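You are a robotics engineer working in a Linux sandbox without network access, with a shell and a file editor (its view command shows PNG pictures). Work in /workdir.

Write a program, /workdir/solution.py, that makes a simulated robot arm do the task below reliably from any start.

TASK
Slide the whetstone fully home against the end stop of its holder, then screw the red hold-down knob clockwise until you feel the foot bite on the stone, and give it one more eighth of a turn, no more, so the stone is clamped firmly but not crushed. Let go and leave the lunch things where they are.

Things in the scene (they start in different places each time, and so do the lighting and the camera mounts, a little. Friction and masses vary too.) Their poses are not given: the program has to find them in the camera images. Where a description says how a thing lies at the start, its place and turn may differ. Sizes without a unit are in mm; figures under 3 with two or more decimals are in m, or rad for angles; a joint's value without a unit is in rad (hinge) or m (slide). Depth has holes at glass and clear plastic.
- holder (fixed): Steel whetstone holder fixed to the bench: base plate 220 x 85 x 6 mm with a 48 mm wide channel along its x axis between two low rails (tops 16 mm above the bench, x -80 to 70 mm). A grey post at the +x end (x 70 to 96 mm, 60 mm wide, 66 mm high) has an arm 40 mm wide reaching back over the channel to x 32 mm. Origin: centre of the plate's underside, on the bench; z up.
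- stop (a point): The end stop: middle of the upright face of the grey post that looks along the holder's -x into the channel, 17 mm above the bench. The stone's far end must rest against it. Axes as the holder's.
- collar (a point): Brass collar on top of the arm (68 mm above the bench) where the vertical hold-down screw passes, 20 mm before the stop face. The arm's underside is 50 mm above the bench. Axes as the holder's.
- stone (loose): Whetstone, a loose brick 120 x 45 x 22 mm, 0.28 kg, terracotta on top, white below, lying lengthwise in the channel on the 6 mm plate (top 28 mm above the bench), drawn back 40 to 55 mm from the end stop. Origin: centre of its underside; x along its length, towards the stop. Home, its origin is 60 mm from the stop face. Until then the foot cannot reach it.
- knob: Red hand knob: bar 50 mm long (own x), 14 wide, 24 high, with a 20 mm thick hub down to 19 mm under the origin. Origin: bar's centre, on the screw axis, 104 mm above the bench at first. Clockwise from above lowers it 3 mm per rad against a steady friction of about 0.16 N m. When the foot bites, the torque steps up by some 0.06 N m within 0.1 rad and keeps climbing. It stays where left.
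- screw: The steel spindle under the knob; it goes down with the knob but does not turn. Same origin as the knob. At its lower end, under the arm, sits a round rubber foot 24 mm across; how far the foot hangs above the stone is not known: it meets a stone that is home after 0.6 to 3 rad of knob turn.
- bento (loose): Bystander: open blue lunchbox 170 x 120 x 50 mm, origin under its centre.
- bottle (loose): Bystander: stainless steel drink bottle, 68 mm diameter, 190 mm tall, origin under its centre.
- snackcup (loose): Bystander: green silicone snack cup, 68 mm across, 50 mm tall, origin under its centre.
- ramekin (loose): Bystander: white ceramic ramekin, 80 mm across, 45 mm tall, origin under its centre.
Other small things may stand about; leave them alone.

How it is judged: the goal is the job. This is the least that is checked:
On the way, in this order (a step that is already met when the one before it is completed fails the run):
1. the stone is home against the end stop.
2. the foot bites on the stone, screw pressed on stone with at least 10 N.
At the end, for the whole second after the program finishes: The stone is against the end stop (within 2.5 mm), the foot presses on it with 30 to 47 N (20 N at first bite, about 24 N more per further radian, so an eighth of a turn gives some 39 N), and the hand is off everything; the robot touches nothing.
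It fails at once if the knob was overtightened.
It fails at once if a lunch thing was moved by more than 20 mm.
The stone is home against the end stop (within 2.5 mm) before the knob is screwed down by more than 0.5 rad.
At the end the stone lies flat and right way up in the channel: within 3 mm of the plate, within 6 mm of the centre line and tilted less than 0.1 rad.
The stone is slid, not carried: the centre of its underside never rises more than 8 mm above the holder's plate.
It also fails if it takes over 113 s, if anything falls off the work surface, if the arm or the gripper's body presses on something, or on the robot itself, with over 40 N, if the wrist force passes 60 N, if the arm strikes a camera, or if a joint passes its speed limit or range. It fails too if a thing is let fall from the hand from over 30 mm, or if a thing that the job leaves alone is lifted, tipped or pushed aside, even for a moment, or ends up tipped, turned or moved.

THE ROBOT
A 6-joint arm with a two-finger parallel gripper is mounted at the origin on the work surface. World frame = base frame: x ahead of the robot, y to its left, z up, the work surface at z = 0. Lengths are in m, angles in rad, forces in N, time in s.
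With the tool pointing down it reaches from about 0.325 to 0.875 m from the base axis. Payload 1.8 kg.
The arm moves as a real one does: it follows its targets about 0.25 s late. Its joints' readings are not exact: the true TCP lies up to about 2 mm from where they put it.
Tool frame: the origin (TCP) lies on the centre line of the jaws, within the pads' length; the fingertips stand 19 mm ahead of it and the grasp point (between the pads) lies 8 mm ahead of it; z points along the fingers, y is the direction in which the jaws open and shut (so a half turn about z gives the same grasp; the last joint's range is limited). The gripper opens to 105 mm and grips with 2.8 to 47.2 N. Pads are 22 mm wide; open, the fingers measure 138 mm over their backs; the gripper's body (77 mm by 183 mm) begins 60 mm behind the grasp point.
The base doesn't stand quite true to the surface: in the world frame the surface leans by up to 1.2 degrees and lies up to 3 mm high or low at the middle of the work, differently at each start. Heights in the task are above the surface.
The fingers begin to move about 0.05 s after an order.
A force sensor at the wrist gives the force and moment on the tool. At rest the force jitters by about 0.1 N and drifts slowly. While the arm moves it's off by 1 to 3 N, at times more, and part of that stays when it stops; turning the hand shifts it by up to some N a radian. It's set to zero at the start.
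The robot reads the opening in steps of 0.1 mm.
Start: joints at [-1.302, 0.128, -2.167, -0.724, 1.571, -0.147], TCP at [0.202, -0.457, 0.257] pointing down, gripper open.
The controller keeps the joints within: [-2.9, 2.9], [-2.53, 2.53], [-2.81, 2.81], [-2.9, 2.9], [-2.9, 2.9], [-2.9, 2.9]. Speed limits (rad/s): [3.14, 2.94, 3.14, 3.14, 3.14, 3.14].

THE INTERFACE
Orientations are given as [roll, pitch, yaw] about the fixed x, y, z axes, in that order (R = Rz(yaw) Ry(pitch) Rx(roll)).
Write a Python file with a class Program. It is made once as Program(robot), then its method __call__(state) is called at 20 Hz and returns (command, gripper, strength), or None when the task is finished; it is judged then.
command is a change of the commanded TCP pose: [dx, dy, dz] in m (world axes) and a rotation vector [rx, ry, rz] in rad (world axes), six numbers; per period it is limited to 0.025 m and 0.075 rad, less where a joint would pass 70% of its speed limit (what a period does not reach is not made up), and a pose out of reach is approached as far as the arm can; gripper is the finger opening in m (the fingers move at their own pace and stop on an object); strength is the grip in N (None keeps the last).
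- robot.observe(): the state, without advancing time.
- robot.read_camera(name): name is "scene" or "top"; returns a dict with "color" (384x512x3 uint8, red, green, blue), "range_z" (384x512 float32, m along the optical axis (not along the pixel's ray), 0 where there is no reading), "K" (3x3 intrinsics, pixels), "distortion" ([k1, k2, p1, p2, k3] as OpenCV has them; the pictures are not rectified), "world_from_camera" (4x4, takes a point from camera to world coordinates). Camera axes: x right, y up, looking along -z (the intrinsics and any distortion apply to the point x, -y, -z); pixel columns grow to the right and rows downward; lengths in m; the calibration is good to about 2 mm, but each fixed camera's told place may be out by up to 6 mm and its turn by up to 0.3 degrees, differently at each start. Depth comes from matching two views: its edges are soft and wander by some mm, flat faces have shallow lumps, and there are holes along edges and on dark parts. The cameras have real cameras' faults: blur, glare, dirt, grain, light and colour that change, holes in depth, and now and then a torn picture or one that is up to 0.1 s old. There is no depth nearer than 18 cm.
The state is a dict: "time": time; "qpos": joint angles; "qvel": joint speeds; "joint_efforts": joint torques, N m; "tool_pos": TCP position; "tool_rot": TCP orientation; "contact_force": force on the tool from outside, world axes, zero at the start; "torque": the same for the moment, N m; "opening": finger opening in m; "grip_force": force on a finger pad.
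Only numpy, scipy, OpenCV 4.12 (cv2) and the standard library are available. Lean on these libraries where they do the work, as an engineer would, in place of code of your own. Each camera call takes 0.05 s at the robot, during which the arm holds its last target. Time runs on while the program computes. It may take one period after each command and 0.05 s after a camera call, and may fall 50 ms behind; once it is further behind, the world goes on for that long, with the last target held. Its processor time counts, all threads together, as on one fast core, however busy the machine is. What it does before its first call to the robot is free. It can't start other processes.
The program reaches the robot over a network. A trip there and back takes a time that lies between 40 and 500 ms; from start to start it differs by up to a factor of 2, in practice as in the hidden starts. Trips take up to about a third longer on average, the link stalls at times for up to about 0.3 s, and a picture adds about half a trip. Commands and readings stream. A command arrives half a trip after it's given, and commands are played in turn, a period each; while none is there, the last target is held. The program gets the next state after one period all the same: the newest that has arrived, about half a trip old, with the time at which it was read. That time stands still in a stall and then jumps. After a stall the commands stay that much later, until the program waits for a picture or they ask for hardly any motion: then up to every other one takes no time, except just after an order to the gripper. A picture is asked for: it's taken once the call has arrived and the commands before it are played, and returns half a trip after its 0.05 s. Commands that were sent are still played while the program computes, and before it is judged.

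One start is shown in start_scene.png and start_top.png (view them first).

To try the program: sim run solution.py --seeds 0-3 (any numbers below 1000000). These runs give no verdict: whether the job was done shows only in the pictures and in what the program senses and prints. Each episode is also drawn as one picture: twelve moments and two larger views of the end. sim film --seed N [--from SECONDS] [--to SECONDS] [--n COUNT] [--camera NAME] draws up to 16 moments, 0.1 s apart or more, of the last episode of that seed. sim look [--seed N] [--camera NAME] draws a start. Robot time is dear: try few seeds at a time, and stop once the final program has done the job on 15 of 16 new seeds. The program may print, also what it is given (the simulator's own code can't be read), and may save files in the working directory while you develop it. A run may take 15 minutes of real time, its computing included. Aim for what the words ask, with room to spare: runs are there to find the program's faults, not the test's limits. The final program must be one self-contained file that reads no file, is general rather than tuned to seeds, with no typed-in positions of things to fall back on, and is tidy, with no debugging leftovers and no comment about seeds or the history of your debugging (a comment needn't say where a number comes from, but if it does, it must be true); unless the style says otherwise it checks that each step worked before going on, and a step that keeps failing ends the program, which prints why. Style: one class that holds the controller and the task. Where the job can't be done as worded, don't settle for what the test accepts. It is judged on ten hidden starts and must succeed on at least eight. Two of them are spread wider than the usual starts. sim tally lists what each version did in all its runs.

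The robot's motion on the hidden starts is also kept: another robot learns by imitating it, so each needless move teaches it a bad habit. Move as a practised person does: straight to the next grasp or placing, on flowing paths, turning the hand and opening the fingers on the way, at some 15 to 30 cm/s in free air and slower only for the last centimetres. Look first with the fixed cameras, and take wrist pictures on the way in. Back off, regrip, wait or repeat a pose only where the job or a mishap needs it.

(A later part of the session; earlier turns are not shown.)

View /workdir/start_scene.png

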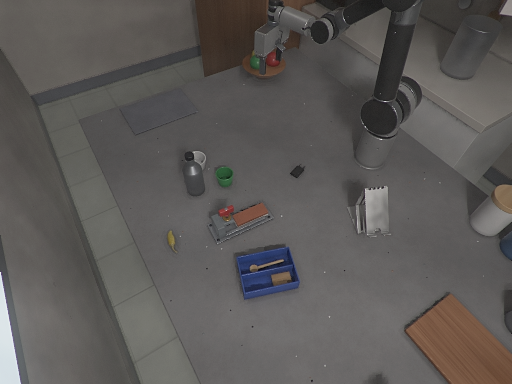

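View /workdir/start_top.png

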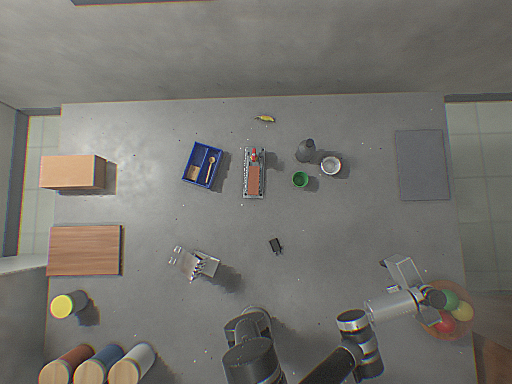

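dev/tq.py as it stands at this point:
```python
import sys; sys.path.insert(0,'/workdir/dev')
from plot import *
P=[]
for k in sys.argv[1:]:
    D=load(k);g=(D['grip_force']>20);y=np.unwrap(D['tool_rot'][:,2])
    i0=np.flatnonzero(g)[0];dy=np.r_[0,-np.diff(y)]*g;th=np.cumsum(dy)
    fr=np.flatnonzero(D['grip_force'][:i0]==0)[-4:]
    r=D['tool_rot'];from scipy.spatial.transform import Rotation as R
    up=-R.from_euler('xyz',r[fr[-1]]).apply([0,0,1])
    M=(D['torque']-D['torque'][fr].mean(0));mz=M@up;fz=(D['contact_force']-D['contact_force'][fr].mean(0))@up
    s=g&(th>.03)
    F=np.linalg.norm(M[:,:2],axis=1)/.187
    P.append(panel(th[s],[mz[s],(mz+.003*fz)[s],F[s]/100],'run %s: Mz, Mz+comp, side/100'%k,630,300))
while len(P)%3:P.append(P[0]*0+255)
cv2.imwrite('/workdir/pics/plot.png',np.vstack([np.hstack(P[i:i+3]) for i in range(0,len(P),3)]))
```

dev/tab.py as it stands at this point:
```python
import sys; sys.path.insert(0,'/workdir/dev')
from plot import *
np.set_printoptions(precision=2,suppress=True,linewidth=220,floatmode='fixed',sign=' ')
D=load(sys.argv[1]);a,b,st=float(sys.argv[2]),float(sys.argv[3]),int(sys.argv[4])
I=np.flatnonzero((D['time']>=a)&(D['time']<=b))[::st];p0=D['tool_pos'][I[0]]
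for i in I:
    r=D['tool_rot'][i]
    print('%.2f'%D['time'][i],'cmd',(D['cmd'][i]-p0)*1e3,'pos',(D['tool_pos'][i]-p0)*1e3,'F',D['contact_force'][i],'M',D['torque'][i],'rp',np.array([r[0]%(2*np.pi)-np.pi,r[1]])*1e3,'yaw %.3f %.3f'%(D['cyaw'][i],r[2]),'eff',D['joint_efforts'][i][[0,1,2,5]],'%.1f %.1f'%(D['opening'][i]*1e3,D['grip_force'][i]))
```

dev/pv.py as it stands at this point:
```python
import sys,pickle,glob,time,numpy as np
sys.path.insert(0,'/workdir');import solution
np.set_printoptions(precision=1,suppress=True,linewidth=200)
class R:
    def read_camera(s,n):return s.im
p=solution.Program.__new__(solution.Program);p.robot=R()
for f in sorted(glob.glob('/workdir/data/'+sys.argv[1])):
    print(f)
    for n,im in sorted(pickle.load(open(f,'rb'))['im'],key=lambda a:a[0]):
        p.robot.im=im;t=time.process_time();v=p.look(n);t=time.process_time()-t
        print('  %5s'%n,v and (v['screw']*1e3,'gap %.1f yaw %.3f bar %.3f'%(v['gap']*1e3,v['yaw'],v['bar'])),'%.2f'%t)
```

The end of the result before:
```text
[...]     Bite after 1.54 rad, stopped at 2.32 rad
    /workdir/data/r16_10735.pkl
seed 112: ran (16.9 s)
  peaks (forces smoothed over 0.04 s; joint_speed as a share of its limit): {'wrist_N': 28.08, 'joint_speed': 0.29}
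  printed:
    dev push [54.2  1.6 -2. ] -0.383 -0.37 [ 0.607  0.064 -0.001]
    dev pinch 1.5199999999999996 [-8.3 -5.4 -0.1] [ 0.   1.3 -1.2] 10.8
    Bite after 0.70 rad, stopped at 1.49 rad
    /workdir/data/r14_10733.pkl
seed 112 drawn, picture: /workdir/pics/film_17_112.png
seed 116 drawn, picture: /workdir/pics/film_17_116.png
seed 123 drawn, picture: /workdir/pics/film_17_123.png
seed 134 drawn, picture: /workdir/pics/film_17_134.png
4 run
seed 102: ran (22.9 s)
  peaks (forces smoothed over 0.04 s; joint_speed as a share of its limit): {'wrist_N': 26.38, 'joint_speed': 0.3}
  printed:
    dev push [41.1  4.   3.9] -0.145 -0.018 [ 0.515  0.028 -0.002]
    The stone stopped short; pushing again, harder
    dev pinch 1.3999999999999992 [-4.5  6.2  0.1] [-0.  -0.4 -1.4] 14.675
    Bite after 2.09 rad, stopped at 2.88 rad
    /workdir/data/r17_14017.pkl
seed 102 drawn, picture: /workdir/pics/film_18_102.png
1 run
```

```bash
cd /workdir; python3 dev/tq.py 13 14 15 16 17; cp pics/plot.png pics/plot1.png; python3 dev/tab.py 13 3.7 7.6 1 | cut -c1-125,200-; python3 dev/pv.py 'r1[3-6]*'; python3 dev/tab.py 14 10.3 15 2 | cut -c1-;sim tally
```

View /workdir/pics/plot1.png

View /workdir/pics/film_18_102.png

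```text
3.70 cmd [ -1.19   2.39 -62.13] pos [ 0.00  0.00  0.00] F [-1.63  1.65  0.54] M [-0.02 -0.02 -0.02] rp [  2.14 -17.30] yaw 0.
3.75 cmd [ -1.17   2.41 -66.36] pos [ 0.26  0.80 -8.41] F [-1.39  2.07  0.46] M [-0.01 -0.02 -0.02] rp [  2.08 -16.96] yaw 0.
3.80 cmd [ -1.15   2.43 -70.11] pos [  0.46   1.40 -16.33] F [-1.54  1.47  0.66] M [-0.02 -0.03 -0.02] rp [  1.99 -16.68] yaw
3.85 cmd [ -1.14   2.44 -73.33] pos [  0.61   1.83 -23.74] F [-1.58  1.56 -0.30] M [-0.03 -0.03 -0.02] rp [  1.88 -16.50] yaw
3.90 cmd [ -1.12   2.45 -76.08] pos [  0.72   2.15 -30.67] F [-2.00  2.10 -0.68] M [-0.02 -0.04 -0.02] rp [  1.90 -16.36] yaw
3.95 cmd [ -1.12   2.46 -78.21] pos [  0.66   2.36 -37.15] F [-1.75  2.83  0.37] M [-0.03 -0.03 -0.02] rp [  1.88 -15.99] yaw
4.00 cmd [ -1.11   2.47 -79.68] pos [  0.37   2.46 -43.25] F [-1.99  2.11  0.37] M [-0.02 -0.03 -0.02] rp [  2.03 -15.18] yaw
4.05 cmd [ -1.11   2.47 -80.55] pos [ -0.06   2.48 -48.90] F [-2.70  2.20  0.04] M [-0.02 -0.03 -0.02] rp [  2.19 -14.15] yaw
4.10 cmd [ -1.10   2.47 -81.43] pos [ -0.54   2.48 -54.02] F [-2.91  2.17  0.39] M [-0.02 -0.03 -0.02] rp [  2.35 -13.14] yaw
4.15 cmd [ -1.10   2.47 -82.31] pos [ -1.15   2.42 -58.71] F [-2.23  1.72 -0.15] M [-0.03 -0.03 -0.02] rp [  2.60 -11.86] yaw
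4.20 cmd [ -0.63   2.65 -82.30] pos [ -1.73   2.38 -62.85] F [-1.82  1.50  0.47] M [-0.03 -0.03 -0.02] rp [  2.89 -10.71] yaw
4.25 cmd [  0.30   3.02 -82.30] pos [ -2.37   2.29 -66.62] F [-1.93  2.00  0.01] M [-0.03 -0.03 -0.02] rp [ 3.11 -9.41] yaw 0
4.30 cmd [  1.70   3.56 -82.29] pos [ -3.11   2.18 -70.17] F [-1.64  2.06 -0.33] M [-0.02 -0.03 -0.02] rp [ 3.54 -7.49] yaw 0
4.35 cmd [  3.56   4.28 -82.28] pos [ -3.57   2.08 -73.29] F [-1.72  2.00 -0.17] M [-0.03 -0.03 -0.02] rp [ 3.91 -5.68] yaw 0
4.40 cmd [  5.43   5.01 -82.27] pos [ -3.23   2.15 -75.66] F [-2.10  2.42 -0.01] M [-0.02 -0.03 -0.02] rp [ 3.93 -5.51] yaw 0
4.45 cmd [  7.29   5.73 -82.26] pos [ -2.69   2.07 -77.43] F [-1.85  2.21  0.09] M [-0.04 -0.03 -0.02] rp [ 3.07 -5.75] yaw 0
4.50 cmd [  9.16   6.45 -82.25] pos [ -2.13   2.10 -78.74] F [-1.97  2.51  0.00] M [-0.03 -0.03 -0.02] rp [ 2.67 -6.01] yaw 0
4.55 cmd [ 11.02   7.18 -82.24] pos [ -1.51   2.16 -79.69] F [-1.70  2.44 -0.09] M [-0.03 -0.02 -0.02] rp [ 2.43 -6.04] yaw 0
4.60 cmd [ 12.89   7.90 -82.23] pos [ -0.48   2.30 -80.11] F [-1.97  1.65 -0.36] M [-0.03 -0.02 -0.02] rp [ 2.09 -6.90] yaw 0
4.65 cmd [ 14.75   8.63 -82.22] pos [  1.24   2.60 -79.92] F [-2.50  1.39  0.01] M [-0.05 -0.03 -0.02] rp [ 1.27 -9.55] yaw 0
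4.70 cmd [ 16.61   9.35 -82.21] pos [  3.43   3.34 -79.26] F [-2.19  2.19  1.00] M [-0.02 -0.02 -0.02] rp [  0.30 -13.74] yaw
4.75 cmd [ 18.48  10.07 -82.20] pos [  5.57   4.17 -78.74] F [-2.23  2.32  0.82] M [-0.02 -0.04 -0.02] rp [ -0.40 -16.81] yaw
4.80 cmd [ 20.34  10.80 -82.19] pos [  6.94   4.83 -79.17] F [-2.32  2.20  0.33] M [-0.02 -0.02 -0.02] rp [ -0.22 -15.37] yaw
4.85 cmd [ 22.21  11.52 -82.18] pos [  8.30   5.47 -79.64] F [-1.76  2.07  0.30] M [-0.03 -0.03 -0.02] rp [  0.06 -13.58] yaw
4.90 cmd [ 24.07  12.24 -82.17] pos [  9.88   6.14 -79.93] F [-1.82  2.00  0.20] M [-0.02 -0.02 -0.02] rp [  0.29 -12.49] yaw
4.95 cmd [ 25.94  12.97 -82.16] pos [ 11.46   6.78 -80.26] F [-1.85  2.57  0.02] M [-0.02 -0.02 -0.02] rp [  0.44 -11.35] yaw
5.00 cmd [ 27.80  13.69 -82.15] pos [ 13.11   7.43 -80.52] F [-2.17  2.51  0.01] M [-0.02 -0.03 -0.02] rp [  0.61 -10.45] yaw
5.05 cmd [ 29.67  14.41 -82.14] pos [ 14.85   8.11 -80.69] F [-1.94  2.52 -0.04] M [-0.02 -0.03 -0.02] rp [ 0.71 -9.84] yaw 0
5.10 cmd [ 31.53  15.14 -82.13] pos [ 16.58   8.78 -80.87] F [-1.46  2.13 -0.20] M [-0.03 -0.03 -0.02] rp [ 0.80 -9.20] yaw 0
5.15 cmd [ 33.39  15.86 -82.12] pos [ 18.35   9.45 -81.01] F [-1.74  2.21 -0.04] M [-0.03 -0.03 -0.02] rp [ 0.87 -8.72] yaw 0
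5.20 cmd [ 35.26  16.59 -82.11] pos [ 20.17  10.16 -81.08] F [-1.74  2.41 -0.19] M [-0.03 -0.04 -0.02] rp [ 0.92 -8.42] yaw 0
5.25 cmd [ 37.12  17.31 -82.10] pos [ 21.87  10.79 -81.19] F [-2.39  1.64  0.55] M [-0.08  0.10 -0.04] rp [ 0.83 -7.83] yaw 0
5.30 cmd [ 38.99  18.03 -82.09] pos [ 23.71  11.49 -81.22] F [-2.97  1.82  1.14] M [-0.07  0.11 -0.02] rp [ 0.85 -7.70] yaw 0
5.35 cmd [ 40.85  18.76 -82.07] pos [ 25.57  12.24 -81.20] F [-3.25  1.57  0.53] M [-0.07  0.10 -0.02] rp [ 0.89 -7.68] yaw 0
5.40 cmd [ 42.72  19.48 -82.06] pos [ 27.44  12.98 -81.18] F [-2.91  1.92  0.80] M [-0.08  0.09 -0.02] rp [ 0.92 -7.62] yaw 0
5.45 cmd [ 44.58  20.20 -82.05] pos [ 29.28  13.68 -81.17] F [-2.58  1.94 -0.08] M [-0.07  0.06 -0.02] rp [ 0.95 -7.46] yaw 0
5.50 cmd [ 46.45  20.93 -82.04] pos [ 31.15  14.40 -81.12] F [-2.46  1.98 -0.23] M [-0.06  0.07 -0.03] rp [ 0.95 -7.43] yaw 0
5.55 cmd [ 48.31  21.65 -82.03] pos [ 33.06  15.13 -81.01] F [-2.57  2.18 -0.33] M [-0.05  0.06 -0.02] rp [ 0.90 -7.61] yaw 0
5.60 cmd [ 50.17  22.38 -82.02] pos [ 35.00  15.88 -80.89] F [-2.67  2.14  0.02] M [-0.06  0.05 -0.03] rp [ 0.87 -7.91] yaw 0
5.65 cmd [ 52.04  23.10 -82.01] pos [ 36.90  16.62 -80.94] F [-2.80  2.07  0.98] M [-0.07  0.08 -0.02] rp [ 0.85 -7.99] yaw 0
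5.70 cmd [ 53.90  23.82 -82.00] pos [ 38.73  17.31 -81.06] F [-2.37  2.67  1.07] M [-0.08  0.10 -0.02] rp [ 0.89 -7.77] yaw 0
5.75 cmd [ 55.77  24.55 -81.99] pos [ 40.51  18.02 -81.20] F [-2.83  1.92  1.09] M [-0.07  0.09 -0.03] rp [ 1.00 -7.42] yaw 0
5.80 cmd [ 57.63  25.27 -81.98] pos [ 42.33  18.75 -81.26] F [-3.04  1.79  0.27] M [-0.08  0.10 -0.01] rp [ 1.04 -7.26] yaw 0
5.85 cmd [ 59.50  25.99 -81.97] pos [ 44.19  19.46 -81.29] F [-2.78  1.86  0.93] M [-0.07  0.09 -0.02] rp [ 1.07 -7.20] yaw 0
5.90 cmd [ 61.29  26.69 -81.96] pos [ 46.05  20.18 -81.25] F [-3.04  2.10  0.40] M [-0.07  0.09 -0.03] rp [ 1.04 -7.21] yaw 0
5.95 cmd [ 62.55  27.18 -81.95] pos [ 47.87  20.89 -81.26] F [-2.90  1.35  0.24] M [-0.07  0.08 -0.03] rp [ 1.05 -7.06] yaw 0
6.00 cmd [ 63.43  27.52 -81.95] pos [ 49.74  21.64 -81.25] F [-3.07  1.40  0.16] M [-0.06  0.08 -0.03] rp [ 1.09 -7.05] yaw 0
6.05 cmd [ 64.05  27.76 -81.95] pos [ 51.60  22.35 -81.22] F [-2.75  1.71  0.13] M [-0.07  0.07 -0.03] rp [ 1.08 -7.05] yaw 0
6.10 cmd [ 64.48  27.93 -81.94] pos [ 53.44  23.08 -81.24] F [-2.70  1.87  0.11] M [-0.06  0.07 -0.02] rp [ 1.11 -6.99] yaw 0
6.15 cmd [ 64.78  28.05 -81.94] pos [ 55.34  23.79 -81.18] F [-2.75  1.70  0.58] M [-0.07  0.07 -0.03] rp [ 1.11 -7.10] yaw 0
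6.20 cmd [ 64.99  28.13 -81.94] pos [ 57.16  24.49 -81.19] F [-1.96  1.92  0.44] M [-0.06  0.06 -0.02] rp [ 1.09 -7.05] yaw 0
6.25 cmd [ 65.14  28.19 -81.94] pos [ 58.84  25.18 -81.17] F [-2.06  2.21  0.31] M [-0.06  0.05 -0.02] rp [ 1.11 -7.12] yaw 0
6.30 cmd [ 65.28  28.24 -81.94] pos [ 60.31  25.75 -81.17] F [-2.55  2.80 -0.19] M [-0.06  0.05 -0.02] rp [ 1.09 -7.13] yaw 0
6.35 cmd [ 65.42  28.29 -81.94] pos [ 61.55  26.24 -81.13] F [-2.67  2.39 -0.14] M [-0.06  0.05 -0.03] rp [ 1.09 -7.20] yaw 0
6.40 cmd [ 65.56  28.35 -81.94] pos [ 62.51  26.61 -81.15] F [-2.54  2.06  0.01] M [-0.06  0.05 -0.03] rp [ 1.09 -7.19] yaw 0
6.45 cmd [ 65.70  28.40 -81.94] pos [ 63.28  26.94 -81.11] F [-2.57  2.15 -0.34] M [-0.06  0.05 -0.02] rp [ 1.09 -7.25] yaw 0
6.50 cmd [ 65.84  28.46 -81.94] pos [ 63.87  27.13 -81.11] F [-2.48  2.04 -0.41] M [-0.06  0.05 -0.02] rp [ 1.08 -7.18] yaw 0
6.55 cmd [ 65.98  28.51 -81.94] pos [ 64.30  27.31 -81.12] F [-2.67  2.19 -0.49] M [-0.06  0.06 -0.02] rp [ 1.11 -7.12] yaw 0
6.60 cmd [ 66.12  28.57 -81.94] pos [ 64.65  27.45 -81.10] F [-2.58  2.19 -0.49] M [-0.05  0.06 -0.03] rp [ 1.06 -7.13] yaw 0
6.65 cmd [ 65.34  28.26 -81.94] pos [ 64.84  27.53 -81.12] F [-5.41  1.01  2.62] M [-0.24  0.60 -0.02] rp [ 1.09 -6.95] yaw 0
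6.70 cmd [ 63.34  27.48 -81.95] pos [ 64.86  27.53 -81.14] F [-7.75  0.01  5.74] M [-0.42  1.02 -0.03] rp [ 1.04 -6.68] yaw 0
6.75 cmd [ 59.88  26.14 -81.95] pos [ 64.89  27.58 -81.16] F [-9.98 -0.64  8.31] M [-0.56  1.41 -0.03] rp [ 1.06 -6.50] yaw 0
6.80 cmd [ 55.03  24.26 -81.82] pos [ 64.88  27.60 -81.20] F [-12.08  -1.51  10.68] M [-0.70  1.78 -0.04] rp [ 1.11 -6.26] ya
6.85 cmd [ 49.01  21.92 -80.37] pos [ 64.93  27.59 -81.20] F [-13.98  -2.31  13.05] M [-0.83  2.11 -0.04] rp [ 1.06 -6.14] ya
6.90 cmd [ 46.29  20.85 -72.99] pos [ 64.95  27.60 -81.19] F [-14.43  -1.83  13.48] M [-0.75  2.17 -0.04] rp [ 0.80 -6.07] ya
6.95 cmd [ 46.45  20.90 -63.41] pos [ 64.93  27.62 -81.21] F [-14.29  -1.65  13.47] M [-0.74  2.16 -0.03] rp [ 0.80 -6.02] ya
7.00 cmd [ 47.84  21.43 -53.57] pos [ 64.92  27.59 -81.21] F [-14.38  -1.62  13.43] M [-0.75  2.16 -0.03] rp [ 0.76 -5.99] ya
7.05 cmd [ 49.87  22.20 -43.85] pos [ 64.92  27.59 -81.21] F [-9.70 -0.72  9.44] M [-0.57  1.38 -0.04] rp [ 0.78 -6.01] yaw 0
7.10 cmd [ 52.36  23.15 -34.25] pos [ 63.60  27.37 -81.60] F [-1.28  2.66  0.35] M [-0.01 -0.11 -0.03] rp [ 1.07 -5.22] yaw 0
7.15 cmd [ 55.44  24.33 -24.86] pos [ 60.07  26.67 -82.29] F [-1.66  2.49  0.42] M [-0.01 -0.10 -0.02] rp [ 1.35 -3.72] yaw 0
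7.20 cmd [ 59.27  25.81 -15.79] pos [ 54.50  25.55 -83.03] F [-2.18  2.83 -1.68] M [-0.03 -0.02 -0.02] rp [ 2.50  2.90] yaw 0
7.25 cmd [63.96 27.61 -7.20] pos [ 50.56  24.76 -80.25] F [-3.14  1.78 -1.90] M [-0.05  0.05 -0.02] rp [ 2.76  4.52] yaw 0.37
7.30 cmd [ 69.57  29.78   0.73] pos [ 49.64  24.61 -73.65] F [-2.29  1.83 -0.40] M [-0.03 -0.01 -0.02] rp [ 2.04  0.13] yaw 0
7.35 cmd [ 76.10  32.31   7.80] pos [ 49.73  24.61 -65.80] F [-3.11  2.49 -0.64] M [-0.03 -0.01 -0.02] rp [ 1.73 -1.62] yaw 0
7.40 cmd [ 83.48  35.16  13.83] pos [ 50.64  24.82 -56.93] F [-3.35  1.54  0.38] M [-0.02 -0.07 -0.02] rp [ 1.39 -3.45] yaw 0
7.45 cmd [ 91.55  38.28  18.74] pos [ 50.76  24.84 -48.45] F [-1.67  1.09 -0.04] M [-0.01 -0.06 -0.02] rp [ 1.58 -2.24] yaw 0
7.50 cmd [ 99.87  41.51  22.44] pos [ 51.01  24.89 -40.40] F [-2.42  1.73 -0.71] M [-0.04  0.03 -0.02] rp [ 2.20  0.94] yaw 0
7.55 cmd [ 108.06   44.68   25.08] pos [ 53.54  25.39 -31.73] F [-3.00  2.05 -0.18] M [-0.03 -0.00 -0.02] rp [ 2.25  1.31] ya
7.60 cmd [ 115.98   47.75   26.84] pos [ 57.68  26.19 -22.89] F [-2.39  1.96 -0.00] M [-0.03 -0.01 -0.02] rp [ 1.96  0.06] ya
/workdir/data/r13_10732.pkl
  scene (array([608.8, 213.7,   3.3]), 'gap 54.7 yaw 0.401 bar 0.437') 0.04
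    top (array([608.9, 217.1,   0.7]), 'gap 51.3 yaw 0.370 bar 0.373') 0.03
/workdir/data/r14_10733.pkl
  scene (array([608. ,  59.4,  -0.8]), 'gap 54.2 yaw -0.381 bar -0.298') 0.03
    top (array([605. ,  68.6,  -1.7]), 'gap 54.6 yaw -0.383 bar -0.370') 0.03
/workdir/data/r15_10734.pkl
  scene (array([ 650.1, -200.6,    0.1]), 'gap 52.7 yaw -0.246 bar -0.205') 0.03
    top None 0.03
    top (array([ 657.1, -197. ,    0.2]), 'gap 51.6 yaw -0.233 bar -0.279') 0.03
/workdir/data/r16_10735.pkl
  scene (array([674.2,  43.5,  -5.1]), 'gap 49.9 yaw 0.228 bar 0.316') 0.03
    top (array([681. ,  36.3,  -2.5]), 'gap 50.1 yaw 0.224 bar 0.219') 0.03
10.35 cmd [ 1.93 -0.05 -2.94] pos [ 0.00  0.00  0.00] F [-0.40  0.40  0.17] M [ 0.02  0.01 -0.01] rp [ -5.47 -13.82] yaw -0.370 -0.370 eff [-10.82 -15.88  17.75  -0.68] 46.0 0.0
10.44 cmd [ 1.93 -0.05 -2.94] pos [ 0.94 -0.24 -1.08] F [-0.11  0.32  0.19] M [ 0.02  0.01 -0.02] rp [ -4.65 -15.80] yaw -0.370 -0.370 eff [-10.95 -14.28  17.77  -0.69] 46.0 0.0
10.54 cmd [ 1.93 -0.05 -2.94] pos [ 1.57 -0.36 -1.43] F [-0.07  0.68  0.25] M [ 0.02  0.01 -0.02] rp [ -4.04 -17.45] yaw -0.370 -0.370 eff [-11.03 -12.57  17.74  -0.69] 42.8 0.0
10.64 cmd [ 1.93 -0.05 -2.94] pos [ 1.92 -0.45 -1.46] F [-0.32  0.36  0.09] M [ 0.02  0.01 -0.02] rp [ -3.67 -18.50] yaw -0.370 -0.370 eff [-11.07 -11.70  17.72  -0.68] 26.9 0.0
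10.74 cmd [ 1.93 -0.05 -2.94] pos [ 1.91 -1.09 -1.65] F [-8.54 -5.55  5.12] M [-1.07  1.51 -0.17] rp [ -4.54 -18.65] yaw -0.370 -0.371 eff [ -8.22 -10.30  17.88  -0.68] 17.5 4.1
10.84 cmd [ 1.28 -1.74 -2.94] pos [ 1.89 -1.41 -1.70] F [-9.80 -4.53  5.07] M [-0.95  1.71 -0.18] rp [ -4.47 -18.46] yaw -0.370 -0.372 eff [ -8.47 -10.02  17.91  -0.69] 16.9 4.0
10.94 cmd [ 0.95 -2.58 -2.94] pos [ 1.92 -1.41 -1.69] F [-9.95 -4.35  5.06] M [-0.93  1.74 -0.19] rp [ -4.47 -18.52] yaw -0.370 -0.372 eff [-8.72 -9.91 17.93 -0.71] 16.9 4.0
11.05 cmd [ 0.95 -2.58 -2.94] pos [ 1.92 -1.39 -1.69] F [-9.84 -4.31  5.00] M [-0.94  1.73 -0.19] rp [ -4.43 -18.50] yaw -0.370 -0.372 eff [-8.72 -9.88 17.92 -0.69] 16.9 4.0
11.15 cmd [ 0.95 -2.58 -2.94] pos [ 2.03 -1.23 -1.62] F [-0.18  0.52 -0.06] M [ 0.01 -0.00 -0.02] rp [ -3.85 -18.59] yaw -0.370 -0.371 eff [-9.79 -9.81 17.12 -0.82] 19.7 0.0
11.24 cmd [ 0.95 -2.58 -2.94] pos [ 2.40 -1.24 -1.23] F [-0.20  0.44 -0.12] M [ 0.02  0.01 -0.02] rp [ -3.11 -20.38] yaw -0.370 -0.370 eff [-13.02 -10.83  14.61  -0.70] 20.0 0.0
11.34 cmd [ 0.95 -2.58 -2.94] pos [ 2.63 -1.70 -1.03] F [-0.35  0.68 -0.04] M [ 0.02  0.01 -0.02] rp [ -2.91 -21.21] yaw -0.370 -0.369 eff [-11.48 -11.78  11.68  -0.70] 20.0 0.0
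11.45 cmd [ 0.95 -2.58 -2.94] pos [ 2.81 -2.65 -0.96] F [-0.17  0.46  0.04] M [ 0.02  0.01 -0.02] rp [ -2.73 -21.65] yaw -0.370 -0.370 eff [-10.74 -12.49   8.79  -0.68] 20.0 0.0
11.54 cmd [ 0.95 -2.58 -2.94] pos [ 2.92 -3.01 -0.89] F [-0.37  0.45 -0.11] M [ 0.02  0.01 -0.01] rp [ -2.64 -21.93] yaw -0.370 -0.370 eff [-10.89 -13.05   6.45  -0.68] 20.0 0.0
11.64 cmd [ 0.95 -2.58 -2.94] pos [ 2.93 -3.15 -0.88] F [-0.28  0.37 -0.04] M [ 0.02  0.01 -0.02] rp [ -2.65 -21.98] yaw -0.370 -0.370 eff [-11.00 -13.69   3.94  -0.69] 20.0 0.0
11.75 cmd [ 0.95 -2.58 -2.94] pos [ 2.94 -3.08 -0.87] F [ 0.01  0.27  0.04] M [ 0.03  0.01 -0.01] rp [ -2.31 -21.92] yaw -0.370 -0.370 eff [-11.02 -14.37   1.24  -0.68] 15.8 0.0
11.85 cmd [ 0.93 -2.60 -3.02] pos [ 2.86 -3.46 -0.88] F [-3.50 -0.88  4.95] M [-0.20  0.63 -0.13] rp [ -2.33 -22.09] yaw -0.397 -0.371 eff [ -9.59 -14.83   0.77  -0.69] 13.8 39.9
11.95 cmd [ 0.93 -2.61 -3.21] pos [ 2.80 -3.47 -0.86] F [ 0.73 -0.85  3.27] M [-0.19 -0.15 -0.12] rp [ -2.13 -22.56] yaw -0.458 -0.371 eff [ -9.11 -15.35  -0.29  -0.70] 13.8 39.9
12.05 cmd [ 0.96 -2.62 -3.47] pos [ 2.74 -3.45 -0.85] F [ 3.72 -0.78  1.85] M [-0.18 -0.69 -0.12] rp [ -1.97 -22.93] yaw -0.538 -0.371 eff [ -8.61 -15.88  -1.20  -0.70] 13.8 39.9
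12.14 cmd [ 1.01 -2.63 -3.75] pos [ 2.72 -3.46 -0.85] F [ 6.00 -0.72  1.24] M [-0.18 -1.14 -0.11] rp [ -1.89 -23.20] yaw -0.618 -0.371 eff [ -8.23 -16.21  -1.87  -0.06] 13.8 39.9
12.25 cmd [ 1.07 -2.64 -4.04] pos [ 2.70 -3.46 -0.85] F [ 6.44 -1.24  0.42] M [-0.25 -1.21  0.16] rp [ -1.60 -23.26] yaw -0.698 -0.383 eff [ -8.23 -15.55  -1.94   0.96] 13.8 39.9
12.34 cmd [ 1.16 -2.67 -4.36] pos [ 2.65 -3.50 -0.94] F [ 8.10 -2.00 -3.27] M [-0.44 -1.59  0.17] rp [ -0.99 -23.18] yaw -0.778 -0.416 eff [ -8.19 -14.37  -1.84   1.01] 13.8 39.9
12.45 cmd [ 1.28 -2.71 -4.74] pos [ 2.56 -3.56 -1.07] F [12.29 -3.63 -8.75] M [-0.78 -2.26  0.19] rp [  0.14 -22.99] yaw -0.858 -0.478 eff [ -8.14 -12.43  -1.57   1.07] 13.8 39.9
12.54 cmd [ 1.43 -2.78 -5.17] pos [ 2.51 -3.65 -1.26] F [12.50 -5.54 -9.68] M [-1.14 -2.42  0.19] rp [  1.26 -22.79] yaw -0.938 -0.542 eff [ -8.11 -13.59  -1.35   1.08] 13.8 39.9
12.65 cmd [ 1.54 -2.87 -5.51] pos [ 2.47 -3.73 -1.55] F [ 8.71 -8.69 -4.38] M [-1.59 -1.61  0.16] rp [  2.75 -22.62] yaw -1.018 -0.624 eff [ -8.07 -12.13  -1.04   1.09] 13.8 39.9
12.75 cmd [ 1.62 -2.97 -5.84] pos [ 2.44 -3.81 -1.78] F [ 6.88 -8.50 -1.38] M [-1.71 -1.26  0.15] rp [  3.95 -22.39] yaw -1.098 -0.702 eff [ -8.10 -11.14  -0.63   1.07] 13.8 39.9
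12.85 cmd [ 1.67 -3.07 -6.13] pos [ 2.35 -3.91 -2.09] F [ 3.73 -9.73  0.87] M [-1.82 -0.59  0.14] rp [  5.18 -22.11] yaw -1.178 -0.781 eff [-8.16 -9.94 -0.10  1.06] 13.8 39.9
12.94 cmd [ 1.67 -3.17 -6.39] pos [ 2.34 -4.00 -2.35] F [ -1.49 -10.28   5.56] M [-1.91  0.31  0.12] rp [  6.35 -21.91] yaw -1.258 -0.854 eff [-8.29 -8.89  0.47  1.06] 13.8 39.9
13.04 cmd [ 1.63 -3.28 -6.60] pos [ 2.29 -4.07 -2.60] F [-4.43 -9.74  9.27] M [-1.99  1.01  0.09] rp [  7.66 -21.44] yaw -1.338 -0.934 eff [-8.52 -7.42  1.00  1.07] 13.8 39.9
13.15 cmd [ 1.55 -3.39 -6.78] pos [ 2.22 -4.14 -2.89] F [ -9.26 -11.00  11.86] M [-2.07  1.75  0.09] rp [  8.99 -20.84] yaw -1.418 -1.021 eff [-8.79 -6.27  1.48  1.07] 13.8 39.9
13.24 cmd [ 1.42 -3.51 -6.93] pos [ 2.13 -4.22 -3.15] F [-12.31  -9.19  15.60] M [-1.79  2.44  0.14] rp [ 10.06 -19.98] yaw -1.498 -1.094 eff [-7.12 -5.33  1.74  1.13] 13.8 40.0
13.34 cmd [ 1.26 -3.58 -7.05] pos [ 2.07 -4.34 -3.40] F [-15.31  -7.75  17.39] M [-1.34  2.98  0.13] rp [ 11.35 -18.73] yaw -1.578 -1.174 eff [-8.36 -4.63  1.87  1.12] 13.8 40.0
13.45 cmd [ 1.06 -3.67 -7.15] pos [ 1.98 -4.35 -3.64] F [-17.87  -7.58  18.63] M [-1.54  3.48  0.12] rp [ 12.48 -17.61] yaw -1.658 -1.260 eff [-8.73 -4.34  1.78  1.12] 13.8 40.0
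13.55 cmd [ 0.85 -3.77 -7.24] pos [ 1.82 -4.39 -3.92] F [-17.36  -8.57  19.68] M [-1.68  3.53  0.13] rp [ 13.30 -16.47] yaw -1.738 -1.340 eff [-9.12 -4.31  2.75  1.13] 13.8 40.0
13.64 cmd [ 0.67 -3.88 -7.35] pos [ 1.70 -4.41 -4.08] F [-15.30 -10.26  17.32] M [-1.76  3.04  0.16] rp [ 14.49 -15.58] yaw -1.816 -1.413 eff [-9.42 -4.56  2.48  1.13] 13.8 40.0
13.75 cmd [ 0.50 -3.98 -7.36] pos [ 1.50 -4.44 -4.39] F [-14.95  -9.43  16.19] M [-1.83  2.93  0.16] rp [ 15.33 -14.26] yaw -1.859 -1.500 eff [-9.77 -5.10  2.36  1.14] 13.8 40.0
13.85 cmd [ 0.34 -4.08 -7.26] pos [ 1.35 -4.45 -4.59] F [-12.05  -8.53  14.91] M [-1.53  2.61  0.19] rp [ 16.13 -12.78] yaw -1.859 -1.580 eff [-8.28 -5.80  2.17  1.16] 13.8 40.0
13.94 cmd [ 0.21 -4.12 -7.19] pos [ 1.20 -4.50 -4.80] F [-10.17  -3.95  12.49] M [-0.79  2.26  0.22] rp [ 16.70 -11.12] yaw -1.859 -1.653 eff [-9.45 -6.44  2.00  1.16] 13.8 40.0
14.04 cmd [ 0.11 -4.16 -7.14] pos [ 1.07 -4.53 -4.98] F [-8.53 -4.10 10.76] M [-0.73  1.87  0.23] rp [17.29 -9.81] yaw -1.859 -1.730 eff [-9.86 -7.40  1.72  1.15] 13.8 40.0
14.15 cmd [ 0.03 -4.20 -7.11] pos [ 0.90 -4.47 -5.19] F [-5.84 -4.01  8.65] M [-0.64  1.42  0.24] rp [17.61 -8.68] yaw -1.859 -1.794 eff [-10.27  -8.40   1.40   1.07] 13.8 40.0
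14.25 cmd [ 0.82 -4.46 -7.10] pos [ 0.82 -4.46 -5.26] F [-3.20 -3.61  5.88] M [-0.58  0.94  0.26] rp [17.87 -8.07] yaw -1.859 -1.826 eff [-10.54  -9.38   1.02   1.02] 13.8 40.0
14.35 cmd [ 0.82 -4.46 -7.10] pos [ 0.79 -4.48 -5.26] F [-1.82 -3.24  4.42] M [-0.55  0.58  0.28] rp [18.10 -7.70] yaw -1.859 -1.841 eff [-10.80 -10.25   0.67   1.04] 13.8 40.0
14.44 cmd [ 0.82 -4.46 -7.10] pos [ 0.76 -4.50 -5.27] F [-0.31 -3.11  3.46] M [-0.53  0.33  0.28] rp [18.22 -7.57] yaw -1.859 -1.849 eff [-11.36  -9.26   0.33   1.02] 13.8 40.0
14.55 cmd [ 0.81 -4.46 -6.40] pos [ 0.53 -3.95 -5.52] F [ 0.22 -0.09  0.14] M [ 0.03  0.01  0.00] rp [17.05 -5.07] yaw -1.859 -1.855 eff [-12.22  -8.63   1.37   0.69] 18.0 0.0
14.65 cmd [ 0.73 -4.41 -0.87] pos [ 0.28 -3.92 -6.20] F [ 0.01 -0.48 -0.30] M [-0.00  0.03 -0.00] rp [15.87 -5.37] yaw -1.859 -1.857 eff [-13.38 -11.70   2.63   0.68] 34.6 0.0
14.74 cmd [ 0.58 -4.31  9.68] pos [ 0.16 -3.93 -6.71] F [ 0.19 -0.79  0.06] M [ 0.00  0.02  0.00] rp [15.13 -5.61] yaw -1.859 -1.857 eff [-14.30 -12.55   4.12   0.68] 44.2 0.0
14.85 cmd [ 0.44 -4.22 19.83] pos [ 0.20 -4.64 -6.83] F [ 0.18 -0.73  0.04] M [ 0.00  0.01  0.00] rp [14.91 -5.60] yaw -1.859 -1.859 eff [-10.68 -13.01   5.78   0.70] 45.6 0.0
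14.95 cmd [ 0.32 -4.14 28.13] pos [ 0.22 -4.97 -6.85] F [ 0.32 -0.66  0.08] M [ 0.01  0.02 -0.00] rp [14.84 -5.61] yaw -1.859 -1.859 eff [-10.79 -27.68   7.75   0.67] 45.7 0.0
version 1, dev/grab.py: 6 runs, on seeds 0-5; peak wrist force 0 N, highest fall 0 mm, largest shift of a thing to be left alone 0 mm
version 2, dev/logged.py: 1 runs, on seeds 1; peak wrist force 39 N, highest fall 2 mm, largest shift of a thing to be left alone 0 mm
version 3, dev/logged.py: 2 runs, on seeds 1-2; peak wrist force 59 N, highest fall 0 mm, largest shift of a thing to be left alone 0 mm
version 4, dev/logged.py: 4 runs, on seeds 2-3,102,130; peak wrist force 23 N, highest fall 0 mm, largest shift of a thing to be left alone 0 mm
version 5, dev/logged.py: 4 runs, on seeds 112,116,123,134; peak wrist force 28 N, highest fall 0 mm, largest shift of a thing to be left alone 0 mm
version 6, dev/forced.py: 1 runs, on seeds 102; peak wrist force 26 N, highest fall 0 mm, largest shift of a thing to be left alone 0 mm
The program as it stands hasn't run.
```

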